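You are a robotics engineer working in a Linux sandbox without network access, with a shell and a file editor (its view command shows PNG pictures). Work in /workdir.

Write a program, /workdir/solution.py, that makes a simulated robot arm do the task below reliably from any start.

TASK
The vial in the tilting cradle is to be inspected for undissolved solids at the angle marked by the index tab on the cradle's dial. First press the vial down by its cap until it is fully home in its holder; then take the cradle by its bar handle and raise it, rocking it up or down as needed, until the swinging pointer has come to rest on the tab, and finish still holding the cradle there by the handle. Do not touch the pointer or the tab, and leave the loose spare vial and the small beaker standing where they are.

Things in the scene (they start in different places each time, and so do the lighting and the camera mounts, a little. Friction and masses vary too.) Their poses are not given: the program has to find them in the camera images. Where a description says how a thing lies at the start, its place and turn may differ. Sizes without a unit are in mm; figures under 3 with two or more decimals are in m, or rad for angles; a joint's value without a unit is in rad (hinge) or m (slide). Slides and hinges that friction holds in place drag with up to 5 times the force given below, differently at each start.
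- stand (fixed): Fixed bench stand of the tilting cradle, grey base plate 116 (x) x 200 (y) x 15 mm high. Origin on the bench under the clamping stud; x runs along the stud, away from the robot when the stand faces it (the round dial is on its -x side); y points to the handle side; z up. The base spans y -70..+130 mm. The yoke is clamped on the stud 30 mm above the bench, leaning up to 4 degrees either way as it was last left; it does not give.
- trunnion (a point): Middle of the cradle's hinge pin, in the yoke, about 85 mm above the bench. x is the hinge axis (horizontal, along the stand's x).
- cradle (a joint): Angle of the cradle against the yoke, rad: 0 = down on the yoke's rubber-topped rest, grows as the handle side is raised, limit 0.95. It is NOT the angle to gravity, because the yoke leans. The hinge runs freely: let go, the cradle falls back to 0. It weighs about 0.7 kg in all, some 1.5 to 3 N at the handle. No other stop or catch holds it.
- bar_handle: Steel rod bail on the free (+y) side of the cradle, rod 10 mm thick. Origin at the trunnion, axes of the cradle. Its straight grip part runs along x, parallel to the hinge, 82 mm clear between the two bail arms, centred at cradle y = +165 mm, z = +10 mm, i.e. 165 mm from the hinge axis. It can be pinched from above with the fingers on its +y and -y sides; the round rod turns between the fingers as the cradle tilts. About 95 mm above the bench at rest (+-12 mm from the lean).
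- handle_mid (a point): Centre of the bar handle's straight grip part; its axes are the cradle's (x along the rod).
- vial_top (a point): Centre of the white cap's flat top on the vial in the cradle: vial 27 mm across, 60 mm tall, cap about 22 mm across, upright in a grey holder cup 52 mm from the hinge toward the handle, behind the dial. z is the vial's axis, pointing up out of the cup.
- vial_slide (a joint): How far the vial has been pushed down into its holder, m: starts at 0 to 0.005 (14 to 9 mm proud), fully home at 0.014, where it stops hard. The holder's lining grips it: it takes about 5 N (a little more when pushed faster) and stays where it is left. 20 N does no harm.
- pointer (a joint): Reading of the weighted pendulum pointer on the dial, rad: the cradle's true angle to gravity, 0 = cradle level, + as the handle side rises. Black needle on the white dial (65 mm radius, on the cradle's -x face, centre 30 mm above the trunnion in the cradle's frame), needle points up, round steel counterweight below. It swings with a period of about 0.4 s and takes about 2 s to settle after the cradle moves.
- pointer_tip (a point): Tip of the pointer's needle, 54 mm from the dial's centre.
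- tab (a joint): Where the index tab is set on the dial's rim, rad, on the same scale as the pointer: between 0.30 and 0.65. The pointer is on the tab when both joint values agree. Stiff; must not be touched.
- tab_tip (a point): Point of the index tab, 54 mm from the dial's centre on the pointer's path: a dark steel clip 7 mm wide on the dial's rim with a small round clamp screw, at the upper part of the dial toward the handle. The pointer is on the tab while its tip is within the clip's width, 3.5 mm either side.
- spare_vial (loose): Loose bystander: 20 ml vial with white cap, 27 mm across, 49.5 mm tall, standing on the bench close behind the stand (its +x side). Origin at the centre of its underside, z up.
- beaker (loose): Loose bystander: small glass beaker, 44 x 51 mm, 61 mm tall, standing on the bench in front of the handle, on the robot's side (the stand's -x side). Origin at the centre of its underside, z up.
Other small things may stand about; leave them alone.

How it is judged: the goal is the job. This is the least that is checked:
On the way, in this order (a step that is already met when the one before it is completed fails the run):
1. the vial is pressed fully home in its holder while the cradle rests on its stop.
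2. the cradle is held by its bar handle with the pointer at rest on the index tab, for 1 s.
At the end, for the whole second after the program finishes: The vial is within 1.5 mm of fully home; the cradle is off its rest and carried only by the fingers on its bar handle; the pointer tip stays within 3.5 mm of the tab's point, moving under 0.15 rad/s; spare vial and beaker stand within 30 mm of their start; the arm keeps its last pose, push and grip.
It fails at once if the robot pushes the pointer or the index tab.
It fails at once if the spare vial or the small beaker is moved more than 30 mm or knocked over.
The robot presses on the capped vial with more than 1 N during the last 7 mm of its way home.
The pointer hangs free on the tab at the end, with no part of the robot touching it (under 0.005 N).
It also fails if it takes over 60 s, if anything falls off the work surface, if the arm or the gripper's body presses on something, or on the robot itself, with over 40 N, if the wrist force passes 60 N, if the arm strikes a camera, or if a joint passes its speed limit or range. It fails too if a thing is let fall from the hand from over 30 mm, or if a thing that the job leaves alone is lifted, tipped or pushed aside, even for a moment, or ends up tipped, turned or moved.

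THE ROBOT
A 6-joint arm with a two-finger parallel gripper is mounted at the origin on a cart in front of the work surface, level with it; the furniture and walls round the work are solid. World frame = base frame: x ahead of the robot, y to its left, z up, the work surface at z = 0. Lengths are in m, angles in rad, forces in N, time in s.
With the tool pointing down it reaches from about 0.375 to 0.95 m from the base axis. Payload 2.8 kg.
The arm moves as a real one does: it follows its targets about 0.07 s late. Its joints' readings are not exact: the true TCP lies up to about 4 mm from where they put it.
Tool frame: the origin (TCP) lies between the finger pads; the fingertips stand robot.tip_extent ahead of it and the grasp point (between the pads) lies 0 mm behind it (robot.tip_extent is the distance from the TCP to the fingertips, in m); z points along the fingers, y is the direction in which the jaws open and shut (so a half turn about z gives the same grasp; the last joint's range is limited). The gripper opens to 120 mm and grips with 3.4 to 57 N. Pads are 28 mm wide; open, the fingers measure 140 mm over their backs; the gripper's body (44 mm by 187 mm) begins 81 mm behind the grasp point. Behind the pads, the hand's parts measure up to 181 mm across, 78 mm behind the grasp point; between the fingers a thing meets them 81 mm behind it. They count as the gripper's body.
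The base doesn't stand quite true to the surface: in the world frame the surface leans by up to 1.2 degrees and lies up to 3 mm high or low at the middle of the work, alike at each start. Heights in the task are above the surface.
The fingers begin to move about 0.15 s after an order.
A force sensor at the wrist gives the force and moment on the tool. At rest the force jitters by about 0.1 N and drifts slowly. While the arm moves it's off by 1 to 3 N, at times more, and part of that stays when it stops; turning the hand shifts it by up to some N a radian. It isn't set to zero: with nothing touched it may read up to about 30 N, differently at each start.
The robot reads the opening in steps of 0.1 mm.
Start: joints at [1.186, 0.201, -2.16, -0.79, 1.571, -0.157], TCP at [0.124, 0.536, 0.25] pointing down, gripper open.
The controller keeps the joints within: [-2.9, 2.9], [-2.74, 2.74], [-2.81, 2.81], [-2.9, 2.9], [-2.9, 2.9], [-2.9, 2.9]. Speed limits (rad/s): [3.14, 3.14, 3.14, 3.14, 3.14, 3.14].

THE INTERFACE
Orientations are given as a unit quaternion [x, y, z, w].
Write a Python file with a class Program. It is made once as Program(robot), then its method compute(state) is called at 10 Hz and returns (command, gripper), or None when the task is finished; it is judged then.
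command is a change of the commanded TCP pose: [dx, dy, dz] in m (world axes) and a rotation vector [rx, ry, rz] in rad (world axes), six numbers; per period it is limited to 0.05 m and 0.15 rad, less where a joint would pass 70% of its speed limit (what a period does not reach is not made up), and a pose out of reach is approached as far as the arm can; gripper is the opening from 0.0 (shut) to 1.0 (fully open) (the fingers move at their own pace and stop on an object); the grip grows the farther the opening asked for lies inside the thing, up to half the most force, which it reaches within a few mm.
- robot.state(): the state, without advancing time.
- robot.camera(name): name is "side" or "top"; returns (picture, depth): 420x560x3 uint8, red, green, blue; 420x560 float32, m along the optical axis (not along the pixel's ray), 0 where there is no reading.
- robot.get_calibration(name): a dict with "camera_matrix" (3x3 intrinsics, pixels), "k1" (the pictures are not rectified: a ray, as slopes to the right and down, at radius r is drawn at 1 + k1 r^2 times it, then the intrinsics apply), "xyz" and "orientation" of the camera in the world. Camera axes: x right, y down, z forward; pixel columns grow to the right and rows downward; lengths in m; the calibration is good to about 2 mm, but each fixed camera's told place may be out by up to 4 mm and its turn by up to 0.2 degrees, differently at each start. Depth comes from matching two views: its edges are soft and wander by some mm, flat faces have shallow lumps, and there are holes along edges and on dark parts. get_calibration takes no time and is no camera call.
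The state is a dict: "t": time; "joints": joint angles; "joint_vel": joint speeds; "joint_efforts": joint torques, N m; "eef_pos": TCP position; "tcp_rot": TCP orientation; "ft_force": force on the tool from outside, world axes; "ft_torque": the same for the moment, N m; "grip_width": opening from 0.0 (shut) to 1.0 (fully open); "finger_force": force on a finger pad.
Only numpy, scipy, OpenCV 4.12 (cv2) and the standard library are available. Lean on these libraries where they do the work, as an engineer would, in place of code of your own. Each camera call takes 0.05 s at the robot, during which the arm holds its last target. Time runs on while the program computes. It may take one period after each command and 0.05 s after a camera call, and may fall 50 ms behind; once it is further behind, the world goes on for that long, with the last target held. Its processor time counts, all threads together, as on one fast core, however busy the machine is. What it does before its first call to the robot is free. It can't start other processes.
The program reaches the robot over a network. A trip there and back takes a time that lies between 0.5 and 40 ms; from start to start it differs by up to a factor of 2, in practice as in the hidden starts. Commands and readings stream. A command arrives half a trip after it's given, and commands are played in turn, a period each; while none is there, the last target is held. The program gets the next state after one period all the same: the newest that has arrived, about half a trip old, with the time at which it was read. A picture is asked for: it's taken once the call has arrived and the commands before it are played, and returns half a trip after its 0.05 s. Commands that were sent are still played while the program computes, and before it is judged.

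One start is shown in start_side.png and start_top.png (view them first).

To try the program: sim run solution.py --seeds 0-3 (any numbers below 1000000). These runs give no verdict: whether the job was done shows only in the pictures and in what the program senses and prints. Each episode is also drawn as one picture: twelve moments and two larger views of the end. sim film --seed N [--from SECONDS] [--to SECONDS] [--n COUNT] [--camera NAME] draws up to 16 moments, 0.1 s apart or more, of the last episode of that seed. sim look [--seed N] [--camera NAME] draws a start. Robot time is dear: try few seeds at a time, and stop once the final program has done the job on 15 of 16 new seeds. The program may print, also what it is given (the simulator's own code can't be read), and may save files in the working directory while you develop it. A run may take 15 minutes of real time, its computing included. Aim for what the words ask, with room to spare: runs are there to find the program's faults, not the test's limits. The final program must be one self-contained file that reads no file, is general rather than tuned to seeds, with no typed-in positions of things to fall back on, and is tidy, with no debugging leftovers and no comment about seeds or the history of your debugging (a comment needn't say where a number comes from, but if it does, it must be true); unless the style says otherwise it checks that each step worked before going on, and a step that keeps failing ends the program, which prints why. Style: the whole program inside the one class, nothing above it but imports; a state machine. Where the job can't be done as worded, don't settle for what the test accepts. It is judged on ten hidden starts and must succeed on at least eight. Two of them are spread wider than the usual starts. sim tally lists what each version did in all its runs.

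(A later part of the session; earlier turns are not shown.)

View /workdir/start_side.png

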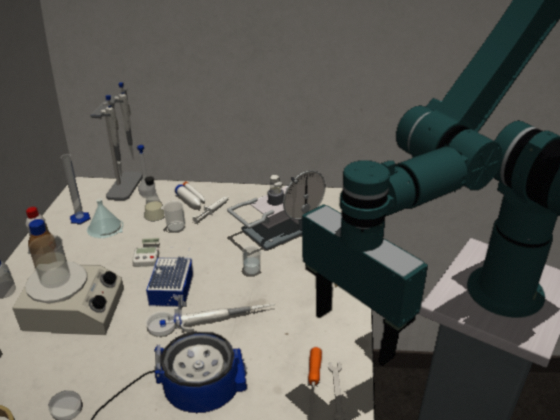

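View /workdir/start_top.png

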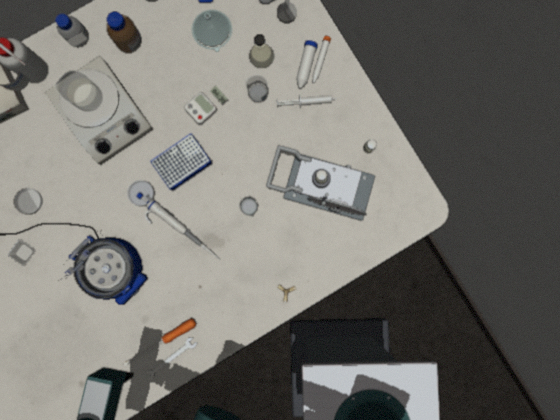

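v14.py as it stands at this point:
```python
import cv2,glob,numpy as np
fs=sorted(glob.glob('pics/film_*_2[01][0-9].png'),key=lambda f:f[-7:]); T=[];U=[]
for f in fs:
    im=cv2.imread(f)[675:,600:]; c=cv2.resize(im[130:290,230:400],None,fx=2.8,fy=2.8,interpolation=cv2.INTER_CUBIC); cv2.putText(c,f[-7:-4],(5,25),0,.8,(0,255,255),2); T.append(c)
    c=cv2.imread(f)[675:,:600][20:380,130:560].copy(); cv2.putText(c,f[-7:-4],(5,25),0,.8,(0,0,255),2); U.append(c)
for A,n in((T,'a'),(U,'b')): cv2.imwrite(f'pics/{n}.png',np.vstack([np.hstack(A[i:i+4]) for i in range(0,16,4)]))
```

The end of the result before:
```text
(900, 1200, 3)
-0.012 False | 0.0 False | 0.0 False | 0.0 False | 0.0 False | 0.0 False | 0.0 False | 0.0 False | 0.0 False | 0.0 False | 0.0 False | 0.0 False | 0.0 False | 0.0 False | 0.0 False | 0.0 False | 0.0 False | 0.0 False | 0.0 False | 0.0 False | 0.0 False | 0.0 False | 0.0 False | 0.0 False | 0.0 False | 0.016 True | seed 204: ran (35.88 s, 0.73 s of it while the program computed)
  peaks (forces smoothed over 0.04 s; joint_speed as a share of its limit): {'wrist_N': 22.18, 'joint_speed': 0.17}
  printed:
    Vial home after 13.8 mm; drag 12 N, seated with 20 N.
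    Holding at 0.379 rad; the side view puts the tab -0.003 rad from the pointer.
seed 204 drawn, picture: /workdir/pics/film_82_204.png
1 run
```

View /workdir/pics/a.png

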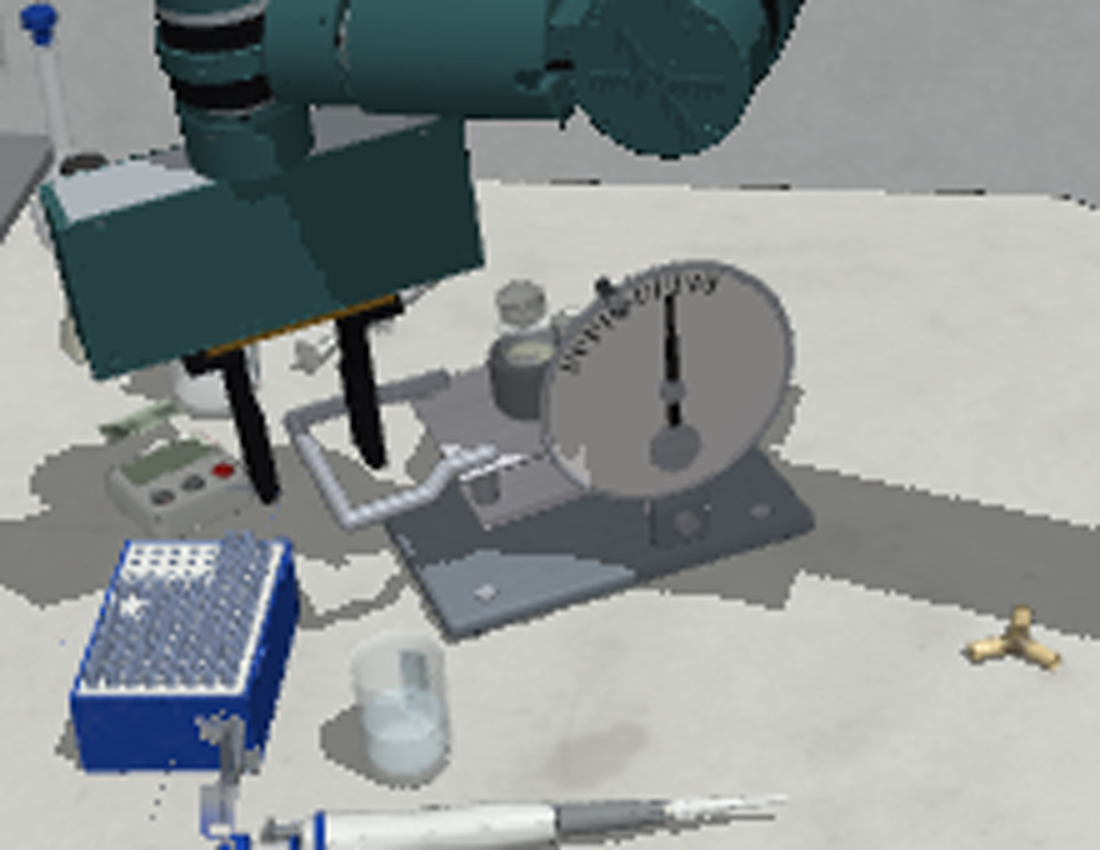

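```bash
cd /workdir; sed -n 1,290p solution.py; (sim run solution.py --seeds 300-307; sim run solution.py --seeds 308-315) | grep -v -e printed: -e drawn | sed 's/(forces smoothed.*limit)//' > final.txt; sed -i 's/_2\[01\]/_3[01]/' v14.py; python3 v14.py
```

```bash
cd /workdir; cat final.txt; sim tally | tail -30
```

View /workdir/pics/a.png

View /workdir/pics/b.png

```text
import cv2
import numpy as np
from scipy import ndimage, optimize
from scipy.spatial.transform import Rotation


class Program:
    """Presses the vial home, then holds the cradle with its pointer on the index tab.

    A state machine: locate, press_vial, grip_handle, raise_cradle, align, hold. A failed
    step is retried, by way of let_go (grip again) or back_off (look again). Each state is a
    generator that yields one command per period and returns the next state, or None to finish.

    The pointer hangs plumb, so it is on the tab when the cradle's tilt to gravity equals
    the tab's setting. Each picture of the dial adds to a score over the possible settings.
    """

    # The cradle in its own frame: origin at the trunnion, x along the hinge, y to the handle.
    HINGE_HEIGHT = 0.085
    PLATE_X, PLATE_Y, PLATE_Z = 0.042, (-0.032, 0.108), 0.010
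    HANDLE = np.array([0.0, 0.165, 0.010])
    BAIL_X, ROD_RADIUS = 0.046, 0.005
    VIAL_Y = 0.052
    DIAL_X, DIAL_Z, DIAL_RADIUS = -0.050, 0.030, 0.065
    NEEDLE_X = -0.057
    # Parts of the tab as (x, radius on the dial, weight: positive if dark, negative if bright).
    TAB_MARKS = {"top": ((-0.0485, 0.068, 1.0), (-0.0575, 0.063, -0.7)),
                 "side": ((-0.0485, 0.068, 1.0), (-0.0540, 0.056, 0.4))}
    TOP_UNCERTAINTY = 0.02
    SETTING_STEP = 0.004
    SETTINGS = np.arange(0.1, 0.85, SETTING_STEP)
    SETTING_WINDOW = (0.475, 0.245)  # middle and half-width: the tab's range with a margin

    PERIOD = 0.1
    TIME_LIMIT = 57.0
    MAX_FAILURES = 3
    TRAVEL_HEIGHT = 0.17  # of the TCP above the trunnion
    MAX_OPENING, STRADDLE_OPENING = 0.120, 0.032
    FINGER_WIDTH, FINGER_THICKNESS = 0.028, 0.010
    TOUCH_FORCE, MAX_PRESS_FORCE, MAX_CARRY_FORCE = 2.5, 33.0, 25.0
    STAY = np.zeros(6)

    def __init__(self, robot):
        self.robot = robot
        self.cal = {name: robot.get_calibration(name) for name in ("top", "side")}
        self.now = robot.state()
        self.start_pose = (self.tcp().copy(), Rotation.from_quat(self.now["tcp_rot"]))
        self.opening = self.MAX_OPENING
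        self.force_zero = np.zeros(3)
        self.failures = 0
        self.cap_start = None
        self.vial_home = False
        self.side_views = []
        self.state = self.locate()

    def compute(self, state):
        self.now = state
        if state["t"] > self.TIME_LIMIT:
            print(f"Giving up: out of time in {self.state.__name__}.")
            return None
        while True:
            try:
                return next(self.state), self.opening / self.MAX_OPENING
            except StopIteration as finished:
                if finished.value is None:
                    return None
                self.state = finished.value()

    def fail(self, reason, retry):
        """The state to go on with after a failed step, or None if steps keep failing."""
        self.failures += 1
        if self.failures >= self.MAX_FAILURES:
            print(f"Giving up: {reason}.")
            return None
        print(f"Trying again: {reason}.")
        return retry

    # ---------------------------------------------------------------- states

    def locate(self):
        """Finds the cradle and the tab from above while the arm is out of the way."""
        yield self.STAY
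        grey, depth = self.shoot("top", 4)
        if not self.find_cradle(grey, depth):
            return self.fail("the cradle was not found in the top view", self.locate)
        self.top_score = self.score_settings("top", grey, self.lean)
        self.bump_score = self.score_bump(depth)
        self.choose_grip(depth)
        yield self.STAY
        return self.grip_handle if self.vial_home else self.press_vial

    def press_vial(self):
        """Pushes the cap down with shut fingers until the force rises clear of the lining's drag."""
        up = self.axes(self.lean)[:, 2]
        tip = self.robot.tip_extent
        self.opening = 0.0
        above = self.to_world([0, self.VIAL_Y, self.TRAVEL_HEIGHT], self.lean)
        near = self.to_world([0, self.VIAL_Y, self.cap_z + tip + 0.012], self.lean)
        yield from self.move(above, self.hand(self.lean), 0.3)
        if not (yield from self.move(near, self.hand(self.lean), 0.1)):
            return self.fail("the arm did not reach the vial", self.back_off)
        if not (yield from self.feel(-up, 0.024)):
            return self.fail("the vial's cap was not felt", self.back_off)
        if self.cap_start is None:
            self.cap_start = self.tcp() @ up

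        depths, forces = [], []
        while not self.vial_home:
            force = self.force()
            depths.append(self.cap_start - self.tcp() @ up)
            forces.append(force @ up)
            stalled = len(depths) > 3 and depths[-1] - depths[-3] < 0.0003
            if stalled and depths[-1] > 0.007:
                sliding = np.array(forces[1:])[np.diff(depths) > 0.0002]
                drag = np.median(sliding) if len(sliding) else self.MAX_PRESS_FORCE
                self.vial_home = forces[-1] > np.clip(drag + 6.0, 12.0, self.MAX_PRESS_FORCE)
            if not self.vial_home:
                if forces[-1] > self.MAX_PRESS_FORCE + 2.0 or depths[-1] > 0.018:
                    return self.fail(f"the vial went in {depths[-1] * 1000:.0f} mm without seating", self.back_off)
                yield self.shift(-0.0004 * up + self.give_way(force - forces[-1] * up, 2.0, 3e-5))
        yield from self.wait(0.3)
        print(f"Vial home after {depths[-1] * 1000:.1f} mm; drag {drag:.0f} N, seated with {self.force() @ up:.0f} N.")
        yield from self.move(self.tcp() + 0.045 * up, self.hand(self.lean), 0.12)
        return self.grip_handle

    def grip_handle(self):
        """Feels for the top of the rod, then shuts the jaws on it, centring them by force."""
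        _, across, up = self.axes(self.lean).T
        hand = self.hand(self.lean)
        rod = self.to_world(self.HANDLE + [self.grip_x, 0, 0], self.lean)
        reach = self.robot.tip_extent + self.ROD_RADIUS
        self.opening = 0.0
        yield from self.move(rod + ((self.tcp() - rod) @ up) * up, hand, 0.2)
        if not (yield from self.move(rod + (reach + 0.011) * up, hand, 0.15)):
            return self.fail("the arm did not reach the handle", self.back_off)
        if not (yield from self.feel(-up, 0.022)):
            return self.fail("the handle was not felt", self.back_off)
        rod += ((self.tcp() - rod) @ up - reach) * up

        yield from self.move(rod + (reach + 0.005) * up, hand, 0.05)
        self.opening = self.STRADDLE_OPENING
        yield from self.wait(0.5)
        if (yield from self.feel(-up, (self.tcp() - rod) @ up - (0.006 if self.cramped else 0.001))):
            self.cramped = True
            return self.fail("the fingers did not pass beside the handle", self.let_go)
        yield from self.wait(0.3)
        self.tare()
        for _ in range(70):
            sideways = self.force() @ across
            if abs(sideways) < 4.0:
                if self.opening == 0.0:
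                    break
                self.opening = max(self.opening - (0.0015 if self.opening > 0.022 else 0.0008), 0.0)
            yield self.shift(self.give_way(sideways * across, 1.0, 1e-4))
        yield from self.wait(0.3)
        if not self.rod_in_jaws():
            return self.fail("the jaws did not shut on the rod", self.let_go)
        # From here on the hinge is placed by the arm's own readings, not by the camera.
        self.grip = self.HANDLE + [self.grip_x, 0, (self.tcp() - rod) @ up]
        self.hinge += self.tcp() - self.to_world(self.grip, self.lean)
        self.side_views = []
        return self.raise_cradle

    def raise_cradle(self):
        """Raises the handle in stages, reading the dial from the side at each."""
        for stages_left in range(6, 0, -1):
            tilt = self.tilt()
            if not (yield from self.swing(tilt + (self.best_setting() - tilt) / stages_left)):
                return self.fail("the handle slipped or jammed on the way up", self.let_go)
            self.read_dial()
        return self.align

    def align(self):
        """Creeps up or down to the tab's setting, on feedback because the arm's joints stick."""
        goal = self.best_setting()
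        for _ in range(50):
            tilt = self.tilt()
            if abs(goal - tilt) < 0.007 or not self.carrying():
                break
            yield self.arc_step(tilt, tilt + np.sign(goal - tilt) * 0.002)
        yield from self.wait(0.4)
        if not self.carrying():
            return self.fail("the handle slipped or jammed near the tab", self.let_go)
        if abs(goal - self.tilt()) > 0.018:
            return self.fail("the cradle did not come to the tab's angle", self.align)
        return self.hold

    def hold(self):
        """Lets the pointer settle and checks that it rests on the tab."""
        yield from self.wait(1.8)
        needle = []
        for _ in range(3):
            needle.append(self.read_dial(keep=not needle))
            yield self.STAY
        if not self.rod_in_jaws():
            return self.fail("the handle slipped out of the jaws", self.let_go)
        if None in needle and self.side_uncertainty() > 0.035:
            yield from self.wait(1.2)
            print(f"Holding at {self.tilt():.3f} rad, unconfirmed: the dial does not face the side camera.")
            return None
        if None in needle:
            return self.fail("the pointer cannot be seen, so the tilt held is unconfirmed", self.hold)
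        if np.ptp(needle) > 0.03:
            return self.fail("the pointer is still swinging", self.hold)
        offset = self.peak(self.side_score(), self.tilt(), 0.15) - self.tilt()
        if abs(offset) > 0.02 + 1.5 * self.side_uncertainty():
            return self.fail(f"the side view puts the tab {offset:+.3f} rad from the pointer", self.align)
        yield from self.wait(1.2)
        print(f"Holding at {self.tilt():.3f} rad; the side view puts the tab {offset:+.3f} rad from the pointer.")
        return None

    def let_go(self):
        """Sets the cradle down and takes the fingers off the handle."""
        if self.rod_in_jaws() and not (yield from self.swing(self.lean)):
            print("Giving up: the cradle cannot be set down.")
            return None
        self.opening = self.STRADDLE_OPENING
        yield from self.wait(0.7)
        yield from self.move(self.tcp() + [0, 0, 0.03], self.hand(self.lean), 0.1)
        return self.grip_handle

    def back_off(self):
        """Lifts the empty hand and clears the top camera's view."""
        clear = np.append(self.tcp()[:2], max(self.tcp()[2], self.hinge[2] + self.TRAVEL_HEIGHT))
        yield from self.move(clear, Rotation.from_quat(self.now["tcp_rot"]), 0.2)
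        yield from self.move(*self.start_pose, 0.35)
        return self.locate

    # ---------------------------------------------------------------- motion

    def tcp(self):
        return self.now["eef_pos"]

    def tare(self):
        self.force_zero = self.now["ft_force"].copy()

    def force(self):
        return self.now["ft_force"] - self.force_zero

    def rod_in_jaws(self):
        width = self.now["grip_width"] * self.MAX_OPENING
        return abs(width - 2 * self.ROD_RADIUS) < 0.003 and self.now["finger_force"] > 10.0

    def carrying(self):
        """Whether the rod is in the jaws and moves freely."""
        return self.rod_in_jaws() and np.linalg.norm(self.force()) < self.MAX_CARRY_FORCE

    def hand(self, tilt):
        """Tool square to the cradle, jaws across the rod, turned so the last joint stays in range."""
        sign = 1.0 if self.axes(tilt)[:2, 0] @ self.hinge[:2] > 0 else -1.0
        return Rotation.from_matrix(self.axes(tilt) * [sign, -sign, -1.0])

    def tilt(self):
        """The cradle's angle to gravity, from where the hand holds its handle."""
        _, y, z = (self.tcp() - self.hinge) @ self.axes(0.0)
        return np.arctan2(z, y) - np.arctan2(self.grip[2], self.grip[1])

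    @staticmethod
    def shift(step):
        return np.append(step, np.zeros(3))

    @staticmethod
    def give_way(force, deadband, gain):
        """A small step along the part of a force that exceeds the deadband."""
        size = np.linalg.norm(force)
        return force / max(size, deadband) * min(gain * max(size - deadband, 0.0), 0.001)

    def ease(self, duration):
        """Shares of the way, one per period, that start and stop gently."""
        count = int(np.ceil(max(duration, 0.3) / self.PERIOD))
        return (1 - np.cos(np.linspace(0, np.pi, count + 1))) / 2

    def wait(self, duration):
        for _ in range(round(duration / self.PERIOD)):
            yield self.STAY

    def move(self, goal, rotation, speed):
        """Moves the TCP to a pose, curving round the robot's base; tells whether it arrived."""
        ends = np.array([[np.hypot(x, y), np.arctan2(y, x), z] for x, y, z in (self.tcp(), goal)])
        turn = (rotation * Rotation.from_quat(self.now["tcp_rot"]).inv()).as_rotvec()
        shares = self.ease(np.pi / 2 * max(np.linalg.norm(goal - self.tcp()) / speed, np.linalg.norm(turn)))
        radius, bearing, height = (ends[0] + shares[:, None] * (ends[1] - ends[0])).T
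        path = np.column_stack([radius * np.cos(bearing), radius * np.sin(bearing), height])
        for step, share in zip(np.diff(path, axis=0), np.diff(shares)):
            yield np.append(step, share * turn)
        yield from self.wait(0.4)
        return np.linalg.norm(goal - self.tcp()) < 0.004

    def feel(self, direction, distance):
        """Creeps along a direction until the fingers touch; tells whether they did."""
```

```text
seed 300: ran (37.4 s, 0.83 s of it while the program computed)
  peaks : {'wrist_N': 22.0, 'joint_speed': 0.16}
    Vial home after 11.8 mm; drag 12 N, seated with 21 N.
    Holding at 0.579 rad; the side view puts the tab -0.003 rad from the pointer.
seed 301: ran (39.38 s, 0.81 s of it while the program computed)
  peaks : {'wrist_N': 21.59, 'joint_speed': 0.18}
    Vial home after 13.7 mm; drag 12 N, seated with 20 N.
    Holding at 0.520 rad; the side view puts the tab +0.003 rad from the pointer.
seed 302: ran (34.5 s, 0.8 s of it while the program computed)
  peaks : {'wrist_N': 22.18, 'joint_speed': 0.18}
    Vial home after 10.5 mm; drag 11 N, seated with 20 N.
    Holding at 0.399 rad; the side view puts the tab +0.021 rad from the pointer.
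seed 303: ran (36.18 s, 0.81 s of it while the program computed)
  peaks : {'wrist_N': 21.77, 'joint_speed': 0.18}
    Vial home after 12.0 mm; drag 11 N, seated with 20 N.
    Holding at 0.299 rad; the side view puts the tab +0.001 rad from the pointer.
seed 304: ran (41.51 s, 0.76 s of it while the program computed)
  peaks : {'wrist_N': 21.8, 'joint_speed': 0.17}
    Vial home after 13.4 mm; drag 11 N, seated with 20 N.
    Holding at 0.610 rad; the side view puts the tab -0.002 rad from the pointer.
seed 305: ran (35.83 s, 0.78 s of it while the program computed)
  peaks : {'wrist_N': 24.21, 'joint_speed': 0.18}
    Vial home after 9.4 mm; drag 12 N, seated with 22 N.
    Holding at 0.528 rad; the side view puts the tab +0.003 rad from the pointer.
seed 306: ran (35.73 s, 0.8 s of it while the program computed)
  peaks : {'wrist_N': 22.57, 'joint_speed': 0.17}
    Vial home after 9.2 mm; drag 12 N, seated with 21 N.
    Holding at 0.623 rad; the side view puts the tab -0.007 rad from the pointer.
seed 307: ran (35.18 s, 0.86 s of it while the program computed)
  peaks : {'wrist_N': 21.18, 'joint_speed': 0.17}
    Vial home after 11.2 mm; drag 10 N, seated with 19 N.
    Holding at 0.368 rad; the side view puts the tab -0.004 rad from the pointer.
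8 run
seed 308: ran (36.31 s, 0.67 s of it while the program computed)
  peaks : {'wrist_N': 22.95, 'joint_speed': 0.17}
    Vial home after 9.7 mm; drag 11 N, seated with 21 N.
    Holding at 0.338 rad; the side view puts the tab -0.002 rad from the pointer.
seed 309: ran (39.33 s, 0.76 s of it while the program computed)
  peaks : {'wrist_N': 23.15, 'joint_speed': 0.17}
    Vial home after 11.4 mm; drag 12 N, seated with 22 N.
    Holding at 0.562 rad; the side view puts the tab +0.010 rad from the pointer.
seed 310: ran (39.6 s, 0.78 s of it while the program computed)
  peaks : {'wrist_N': 22.94, 'joint_speed': 0.17}
    Vial home after 11.9 mm; drag 12 N, seated with 21 N.
    Holding at 0.391 rad; the side view puts the tab -0.011 rad from the pointer.
seed 311: ran (39.03 s, 0.78 s of it while the program computed)
  peaks : {'wrist_N': 22.59, 'joint_speed': 0.17}
    Vial home after 9.1 mm; drag 11 N, seated with 21 N.
    Holding at 0.607 rad; the side view puts the tab -0.003 rad from the pointer.
seed 312: ran (36.83 s, 0.8 s of it while the program computed)
  peaks : {'wrist_N': 22.92, 'joint_speed': 0.17}
    Vial home after 14.1 mm; drag 12 N, seated with 22 N.
    Holding at 0.385 rad; the side view puts the tab -0.005 rad from the pointer.
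seed 313: ran (37.52 s, 0.79 s of it while the program computed)
  peaks : {'wrist_N': 20.67, 'joint_speed': 0.17}
    Vial home after 13.7 mm; drag 12 N, seated with 19 N.
    Holding at 0.398 rad; the side view puts the tab +0.010 rad from the pointer.
seed 314: ran (37.33 s, 0.86 s of it while the program computed)
  peaks : {'wrist_N': 18.45, 'joint_speed': 0.17}
    Vial home after 12.8 mm; drag 7 N, seated with 17 N.
    Holding at 0.405 rad; the side view puts the tab -0.009 rad from the pointer.
seed 315: ran (36.7 s, 0.41 s of it while the program computed)
  peaks : {'wrist_N': 23.98, 'joint_speed': 0.19}
    Vial home after 13.7 mm; drag 12 N, seated with 22 N.
    Holding at 0.548 rad, unconfirmed: the dial does not face the side camera.
8 run
versions 1-2: 9 runs
version 3, exp2.py: 13 runs, on seeds 3-15; peak wrist force 1 N, highest fall 0 mm, largest shift of a thing to be left alone 0 mm
version 4, dbg.py: 4 runs, on seeds 6-9; peak wrist force 24 N, highest fall 0 mm, largest shift of a thing to be left alone 0 mm
version 5, dbg.py: 8 runs, on seeds 10-17; peak wrist force 24 N, highest fall 0 mm, largest shift of a thing to be left alone 0 mm
version 6, dbg.py: 6 runs, on seeds 13,18-22; peak wrist force 23 N, highest fall 0 mm, largest shift of a thing to be left alone 0 mm
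version 7, fault1.py: 1 runs, on seeds 23; peak wrist force 24 N, highest fall 0 mm, largest shift of a thing to be left alone 0 mm
version 8, fault2.py: 1 runs, on seeds 24; peak wrist force 24 N, highest fall 0 mm, largest shift of a thing to be left alone 0 mm
version 9, solution.py: 16 runs, on seeds 100-115; peak wrist force 33 N, highest fall 0 mm, largest shift of a thing to be left alone 0 mm
version 10, dbg.py: 2 runs, on seeds 102,113; peak wrist force 33 N, highest fall 0 mm, largest shift of a thing to be left alone 0 mm
version 11, solution.py: 18 runs, on seeds 20,102,200-215; peak wrist force 36 N, highest fall 0 mm, largest shift of a thing to be left alone 0 mm
version 12, dbg.py: 1 runs, on seeds 204; peak wrist force 31 N, highest fall 0 mm, largest shift of a thing to be left alone 0 mm
version 13, solution.py: 2 runs, on seeds 1,204; peak wrist force 22 N, highest fall 0 mm, largest shift of a thing to be left alone 0 mm
version 14, solution.py as it stands: 17 runs, on seeds 204,300-315; peak wrist force 24 N, highest fall 0 mm, largest shift of a thing to be left alone 0 mm
```

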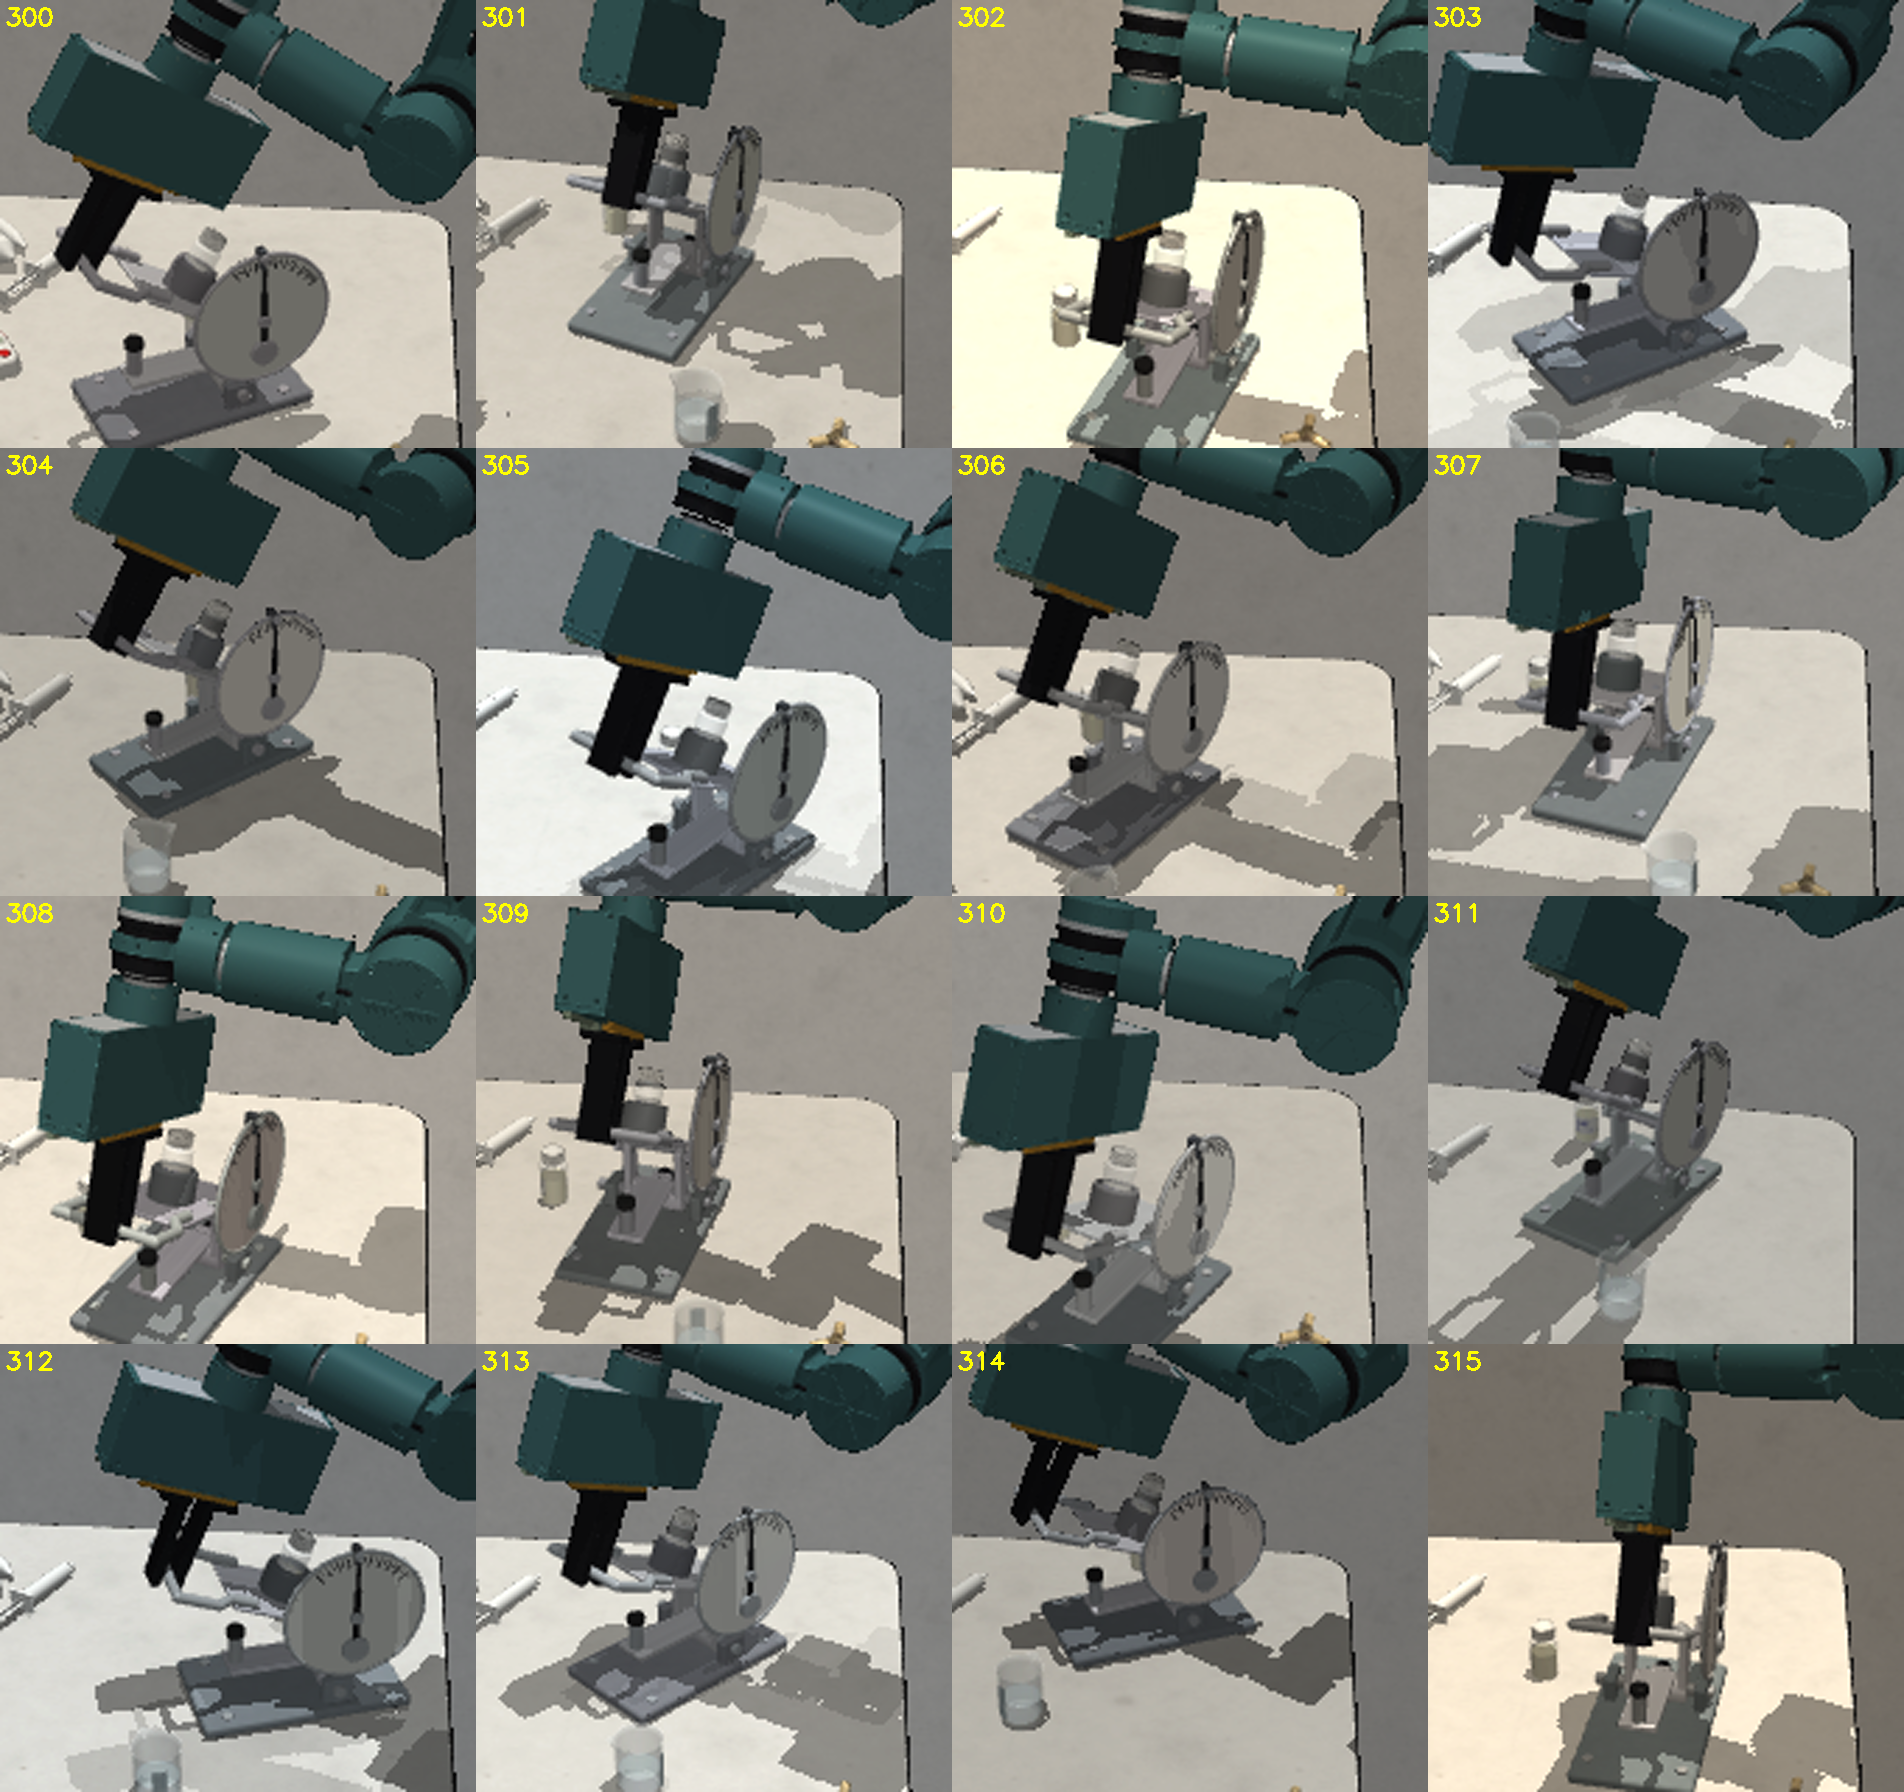

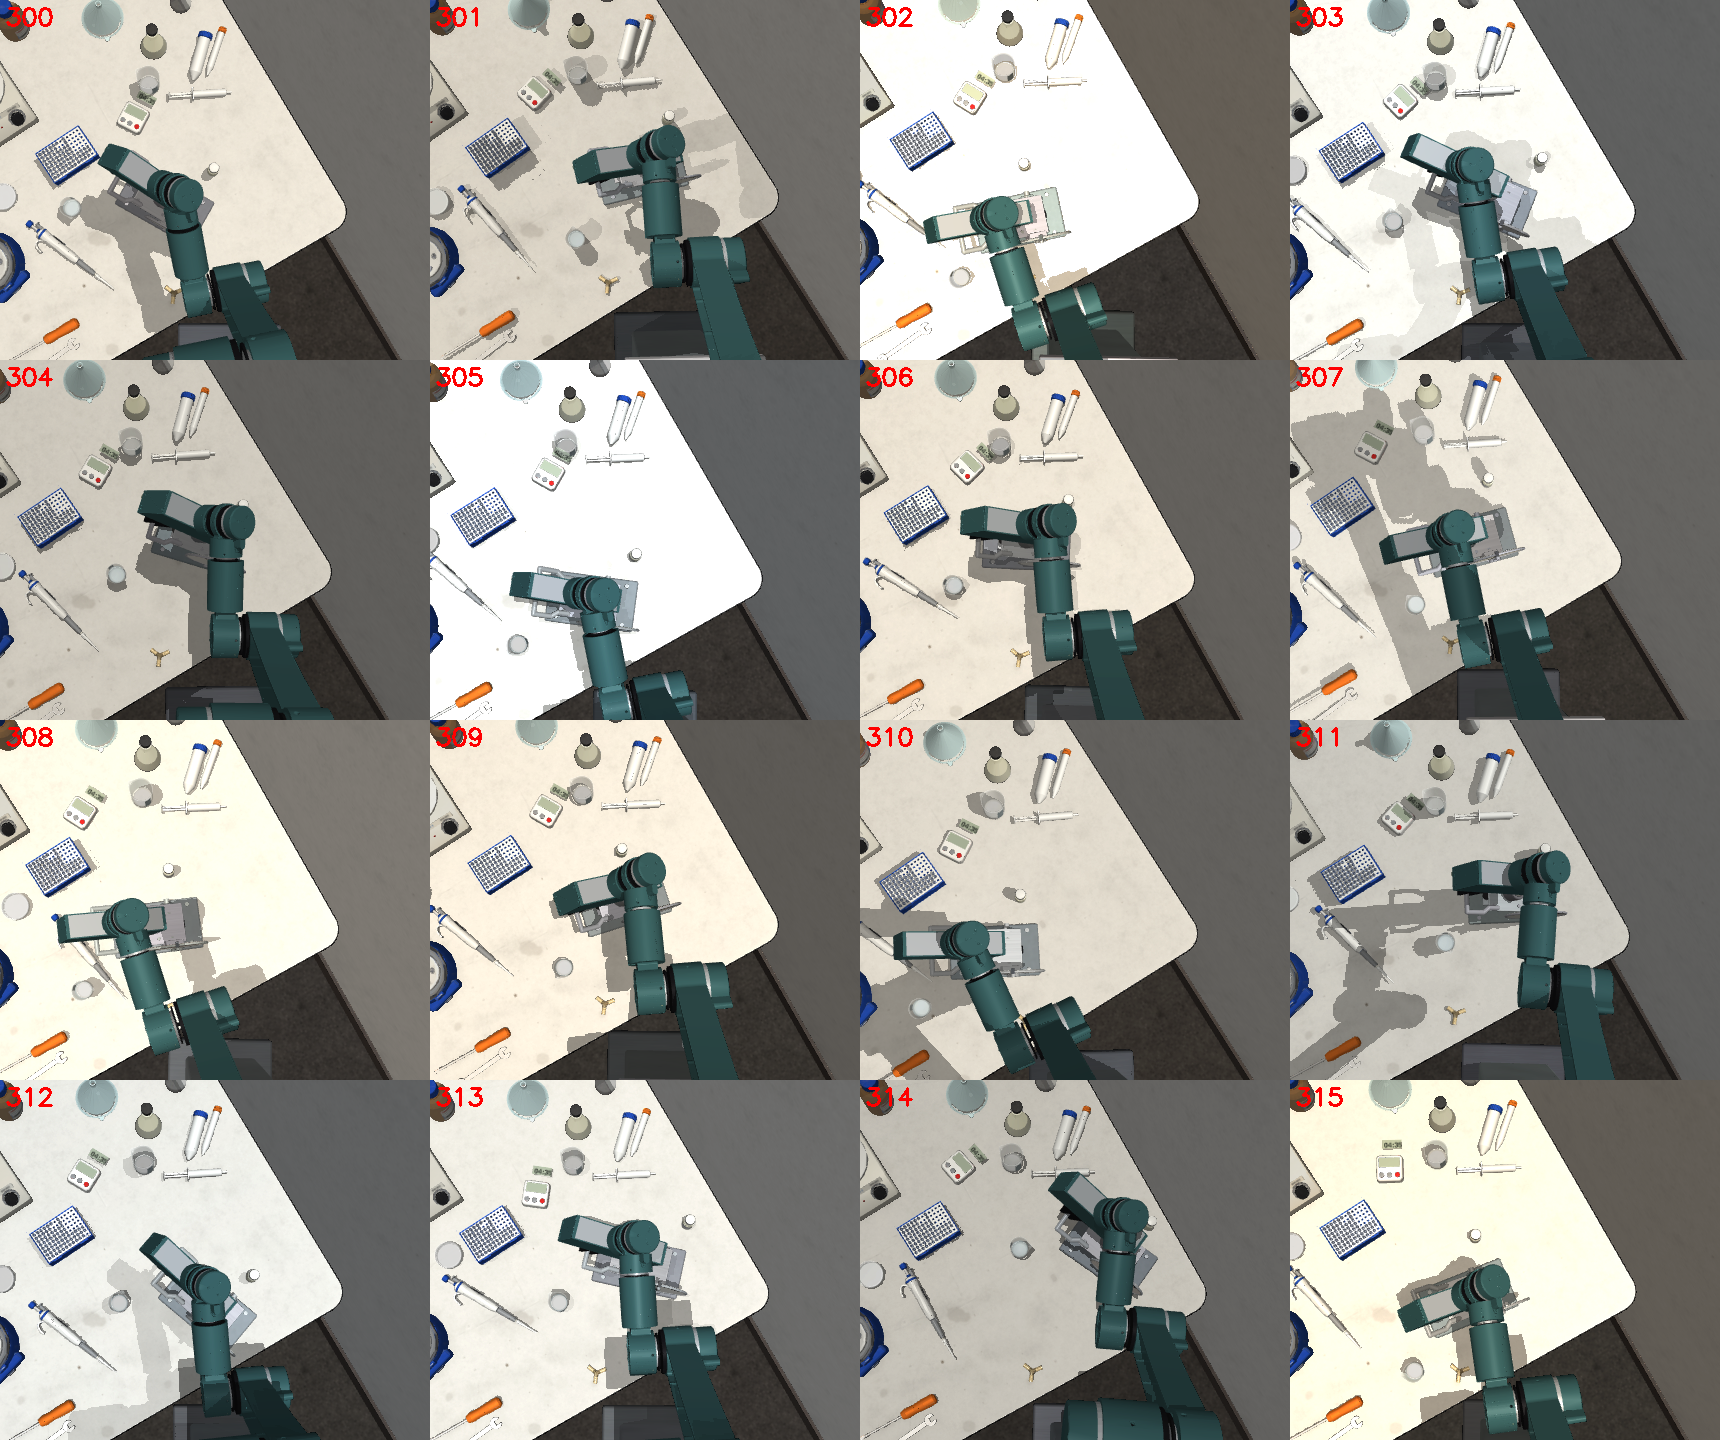

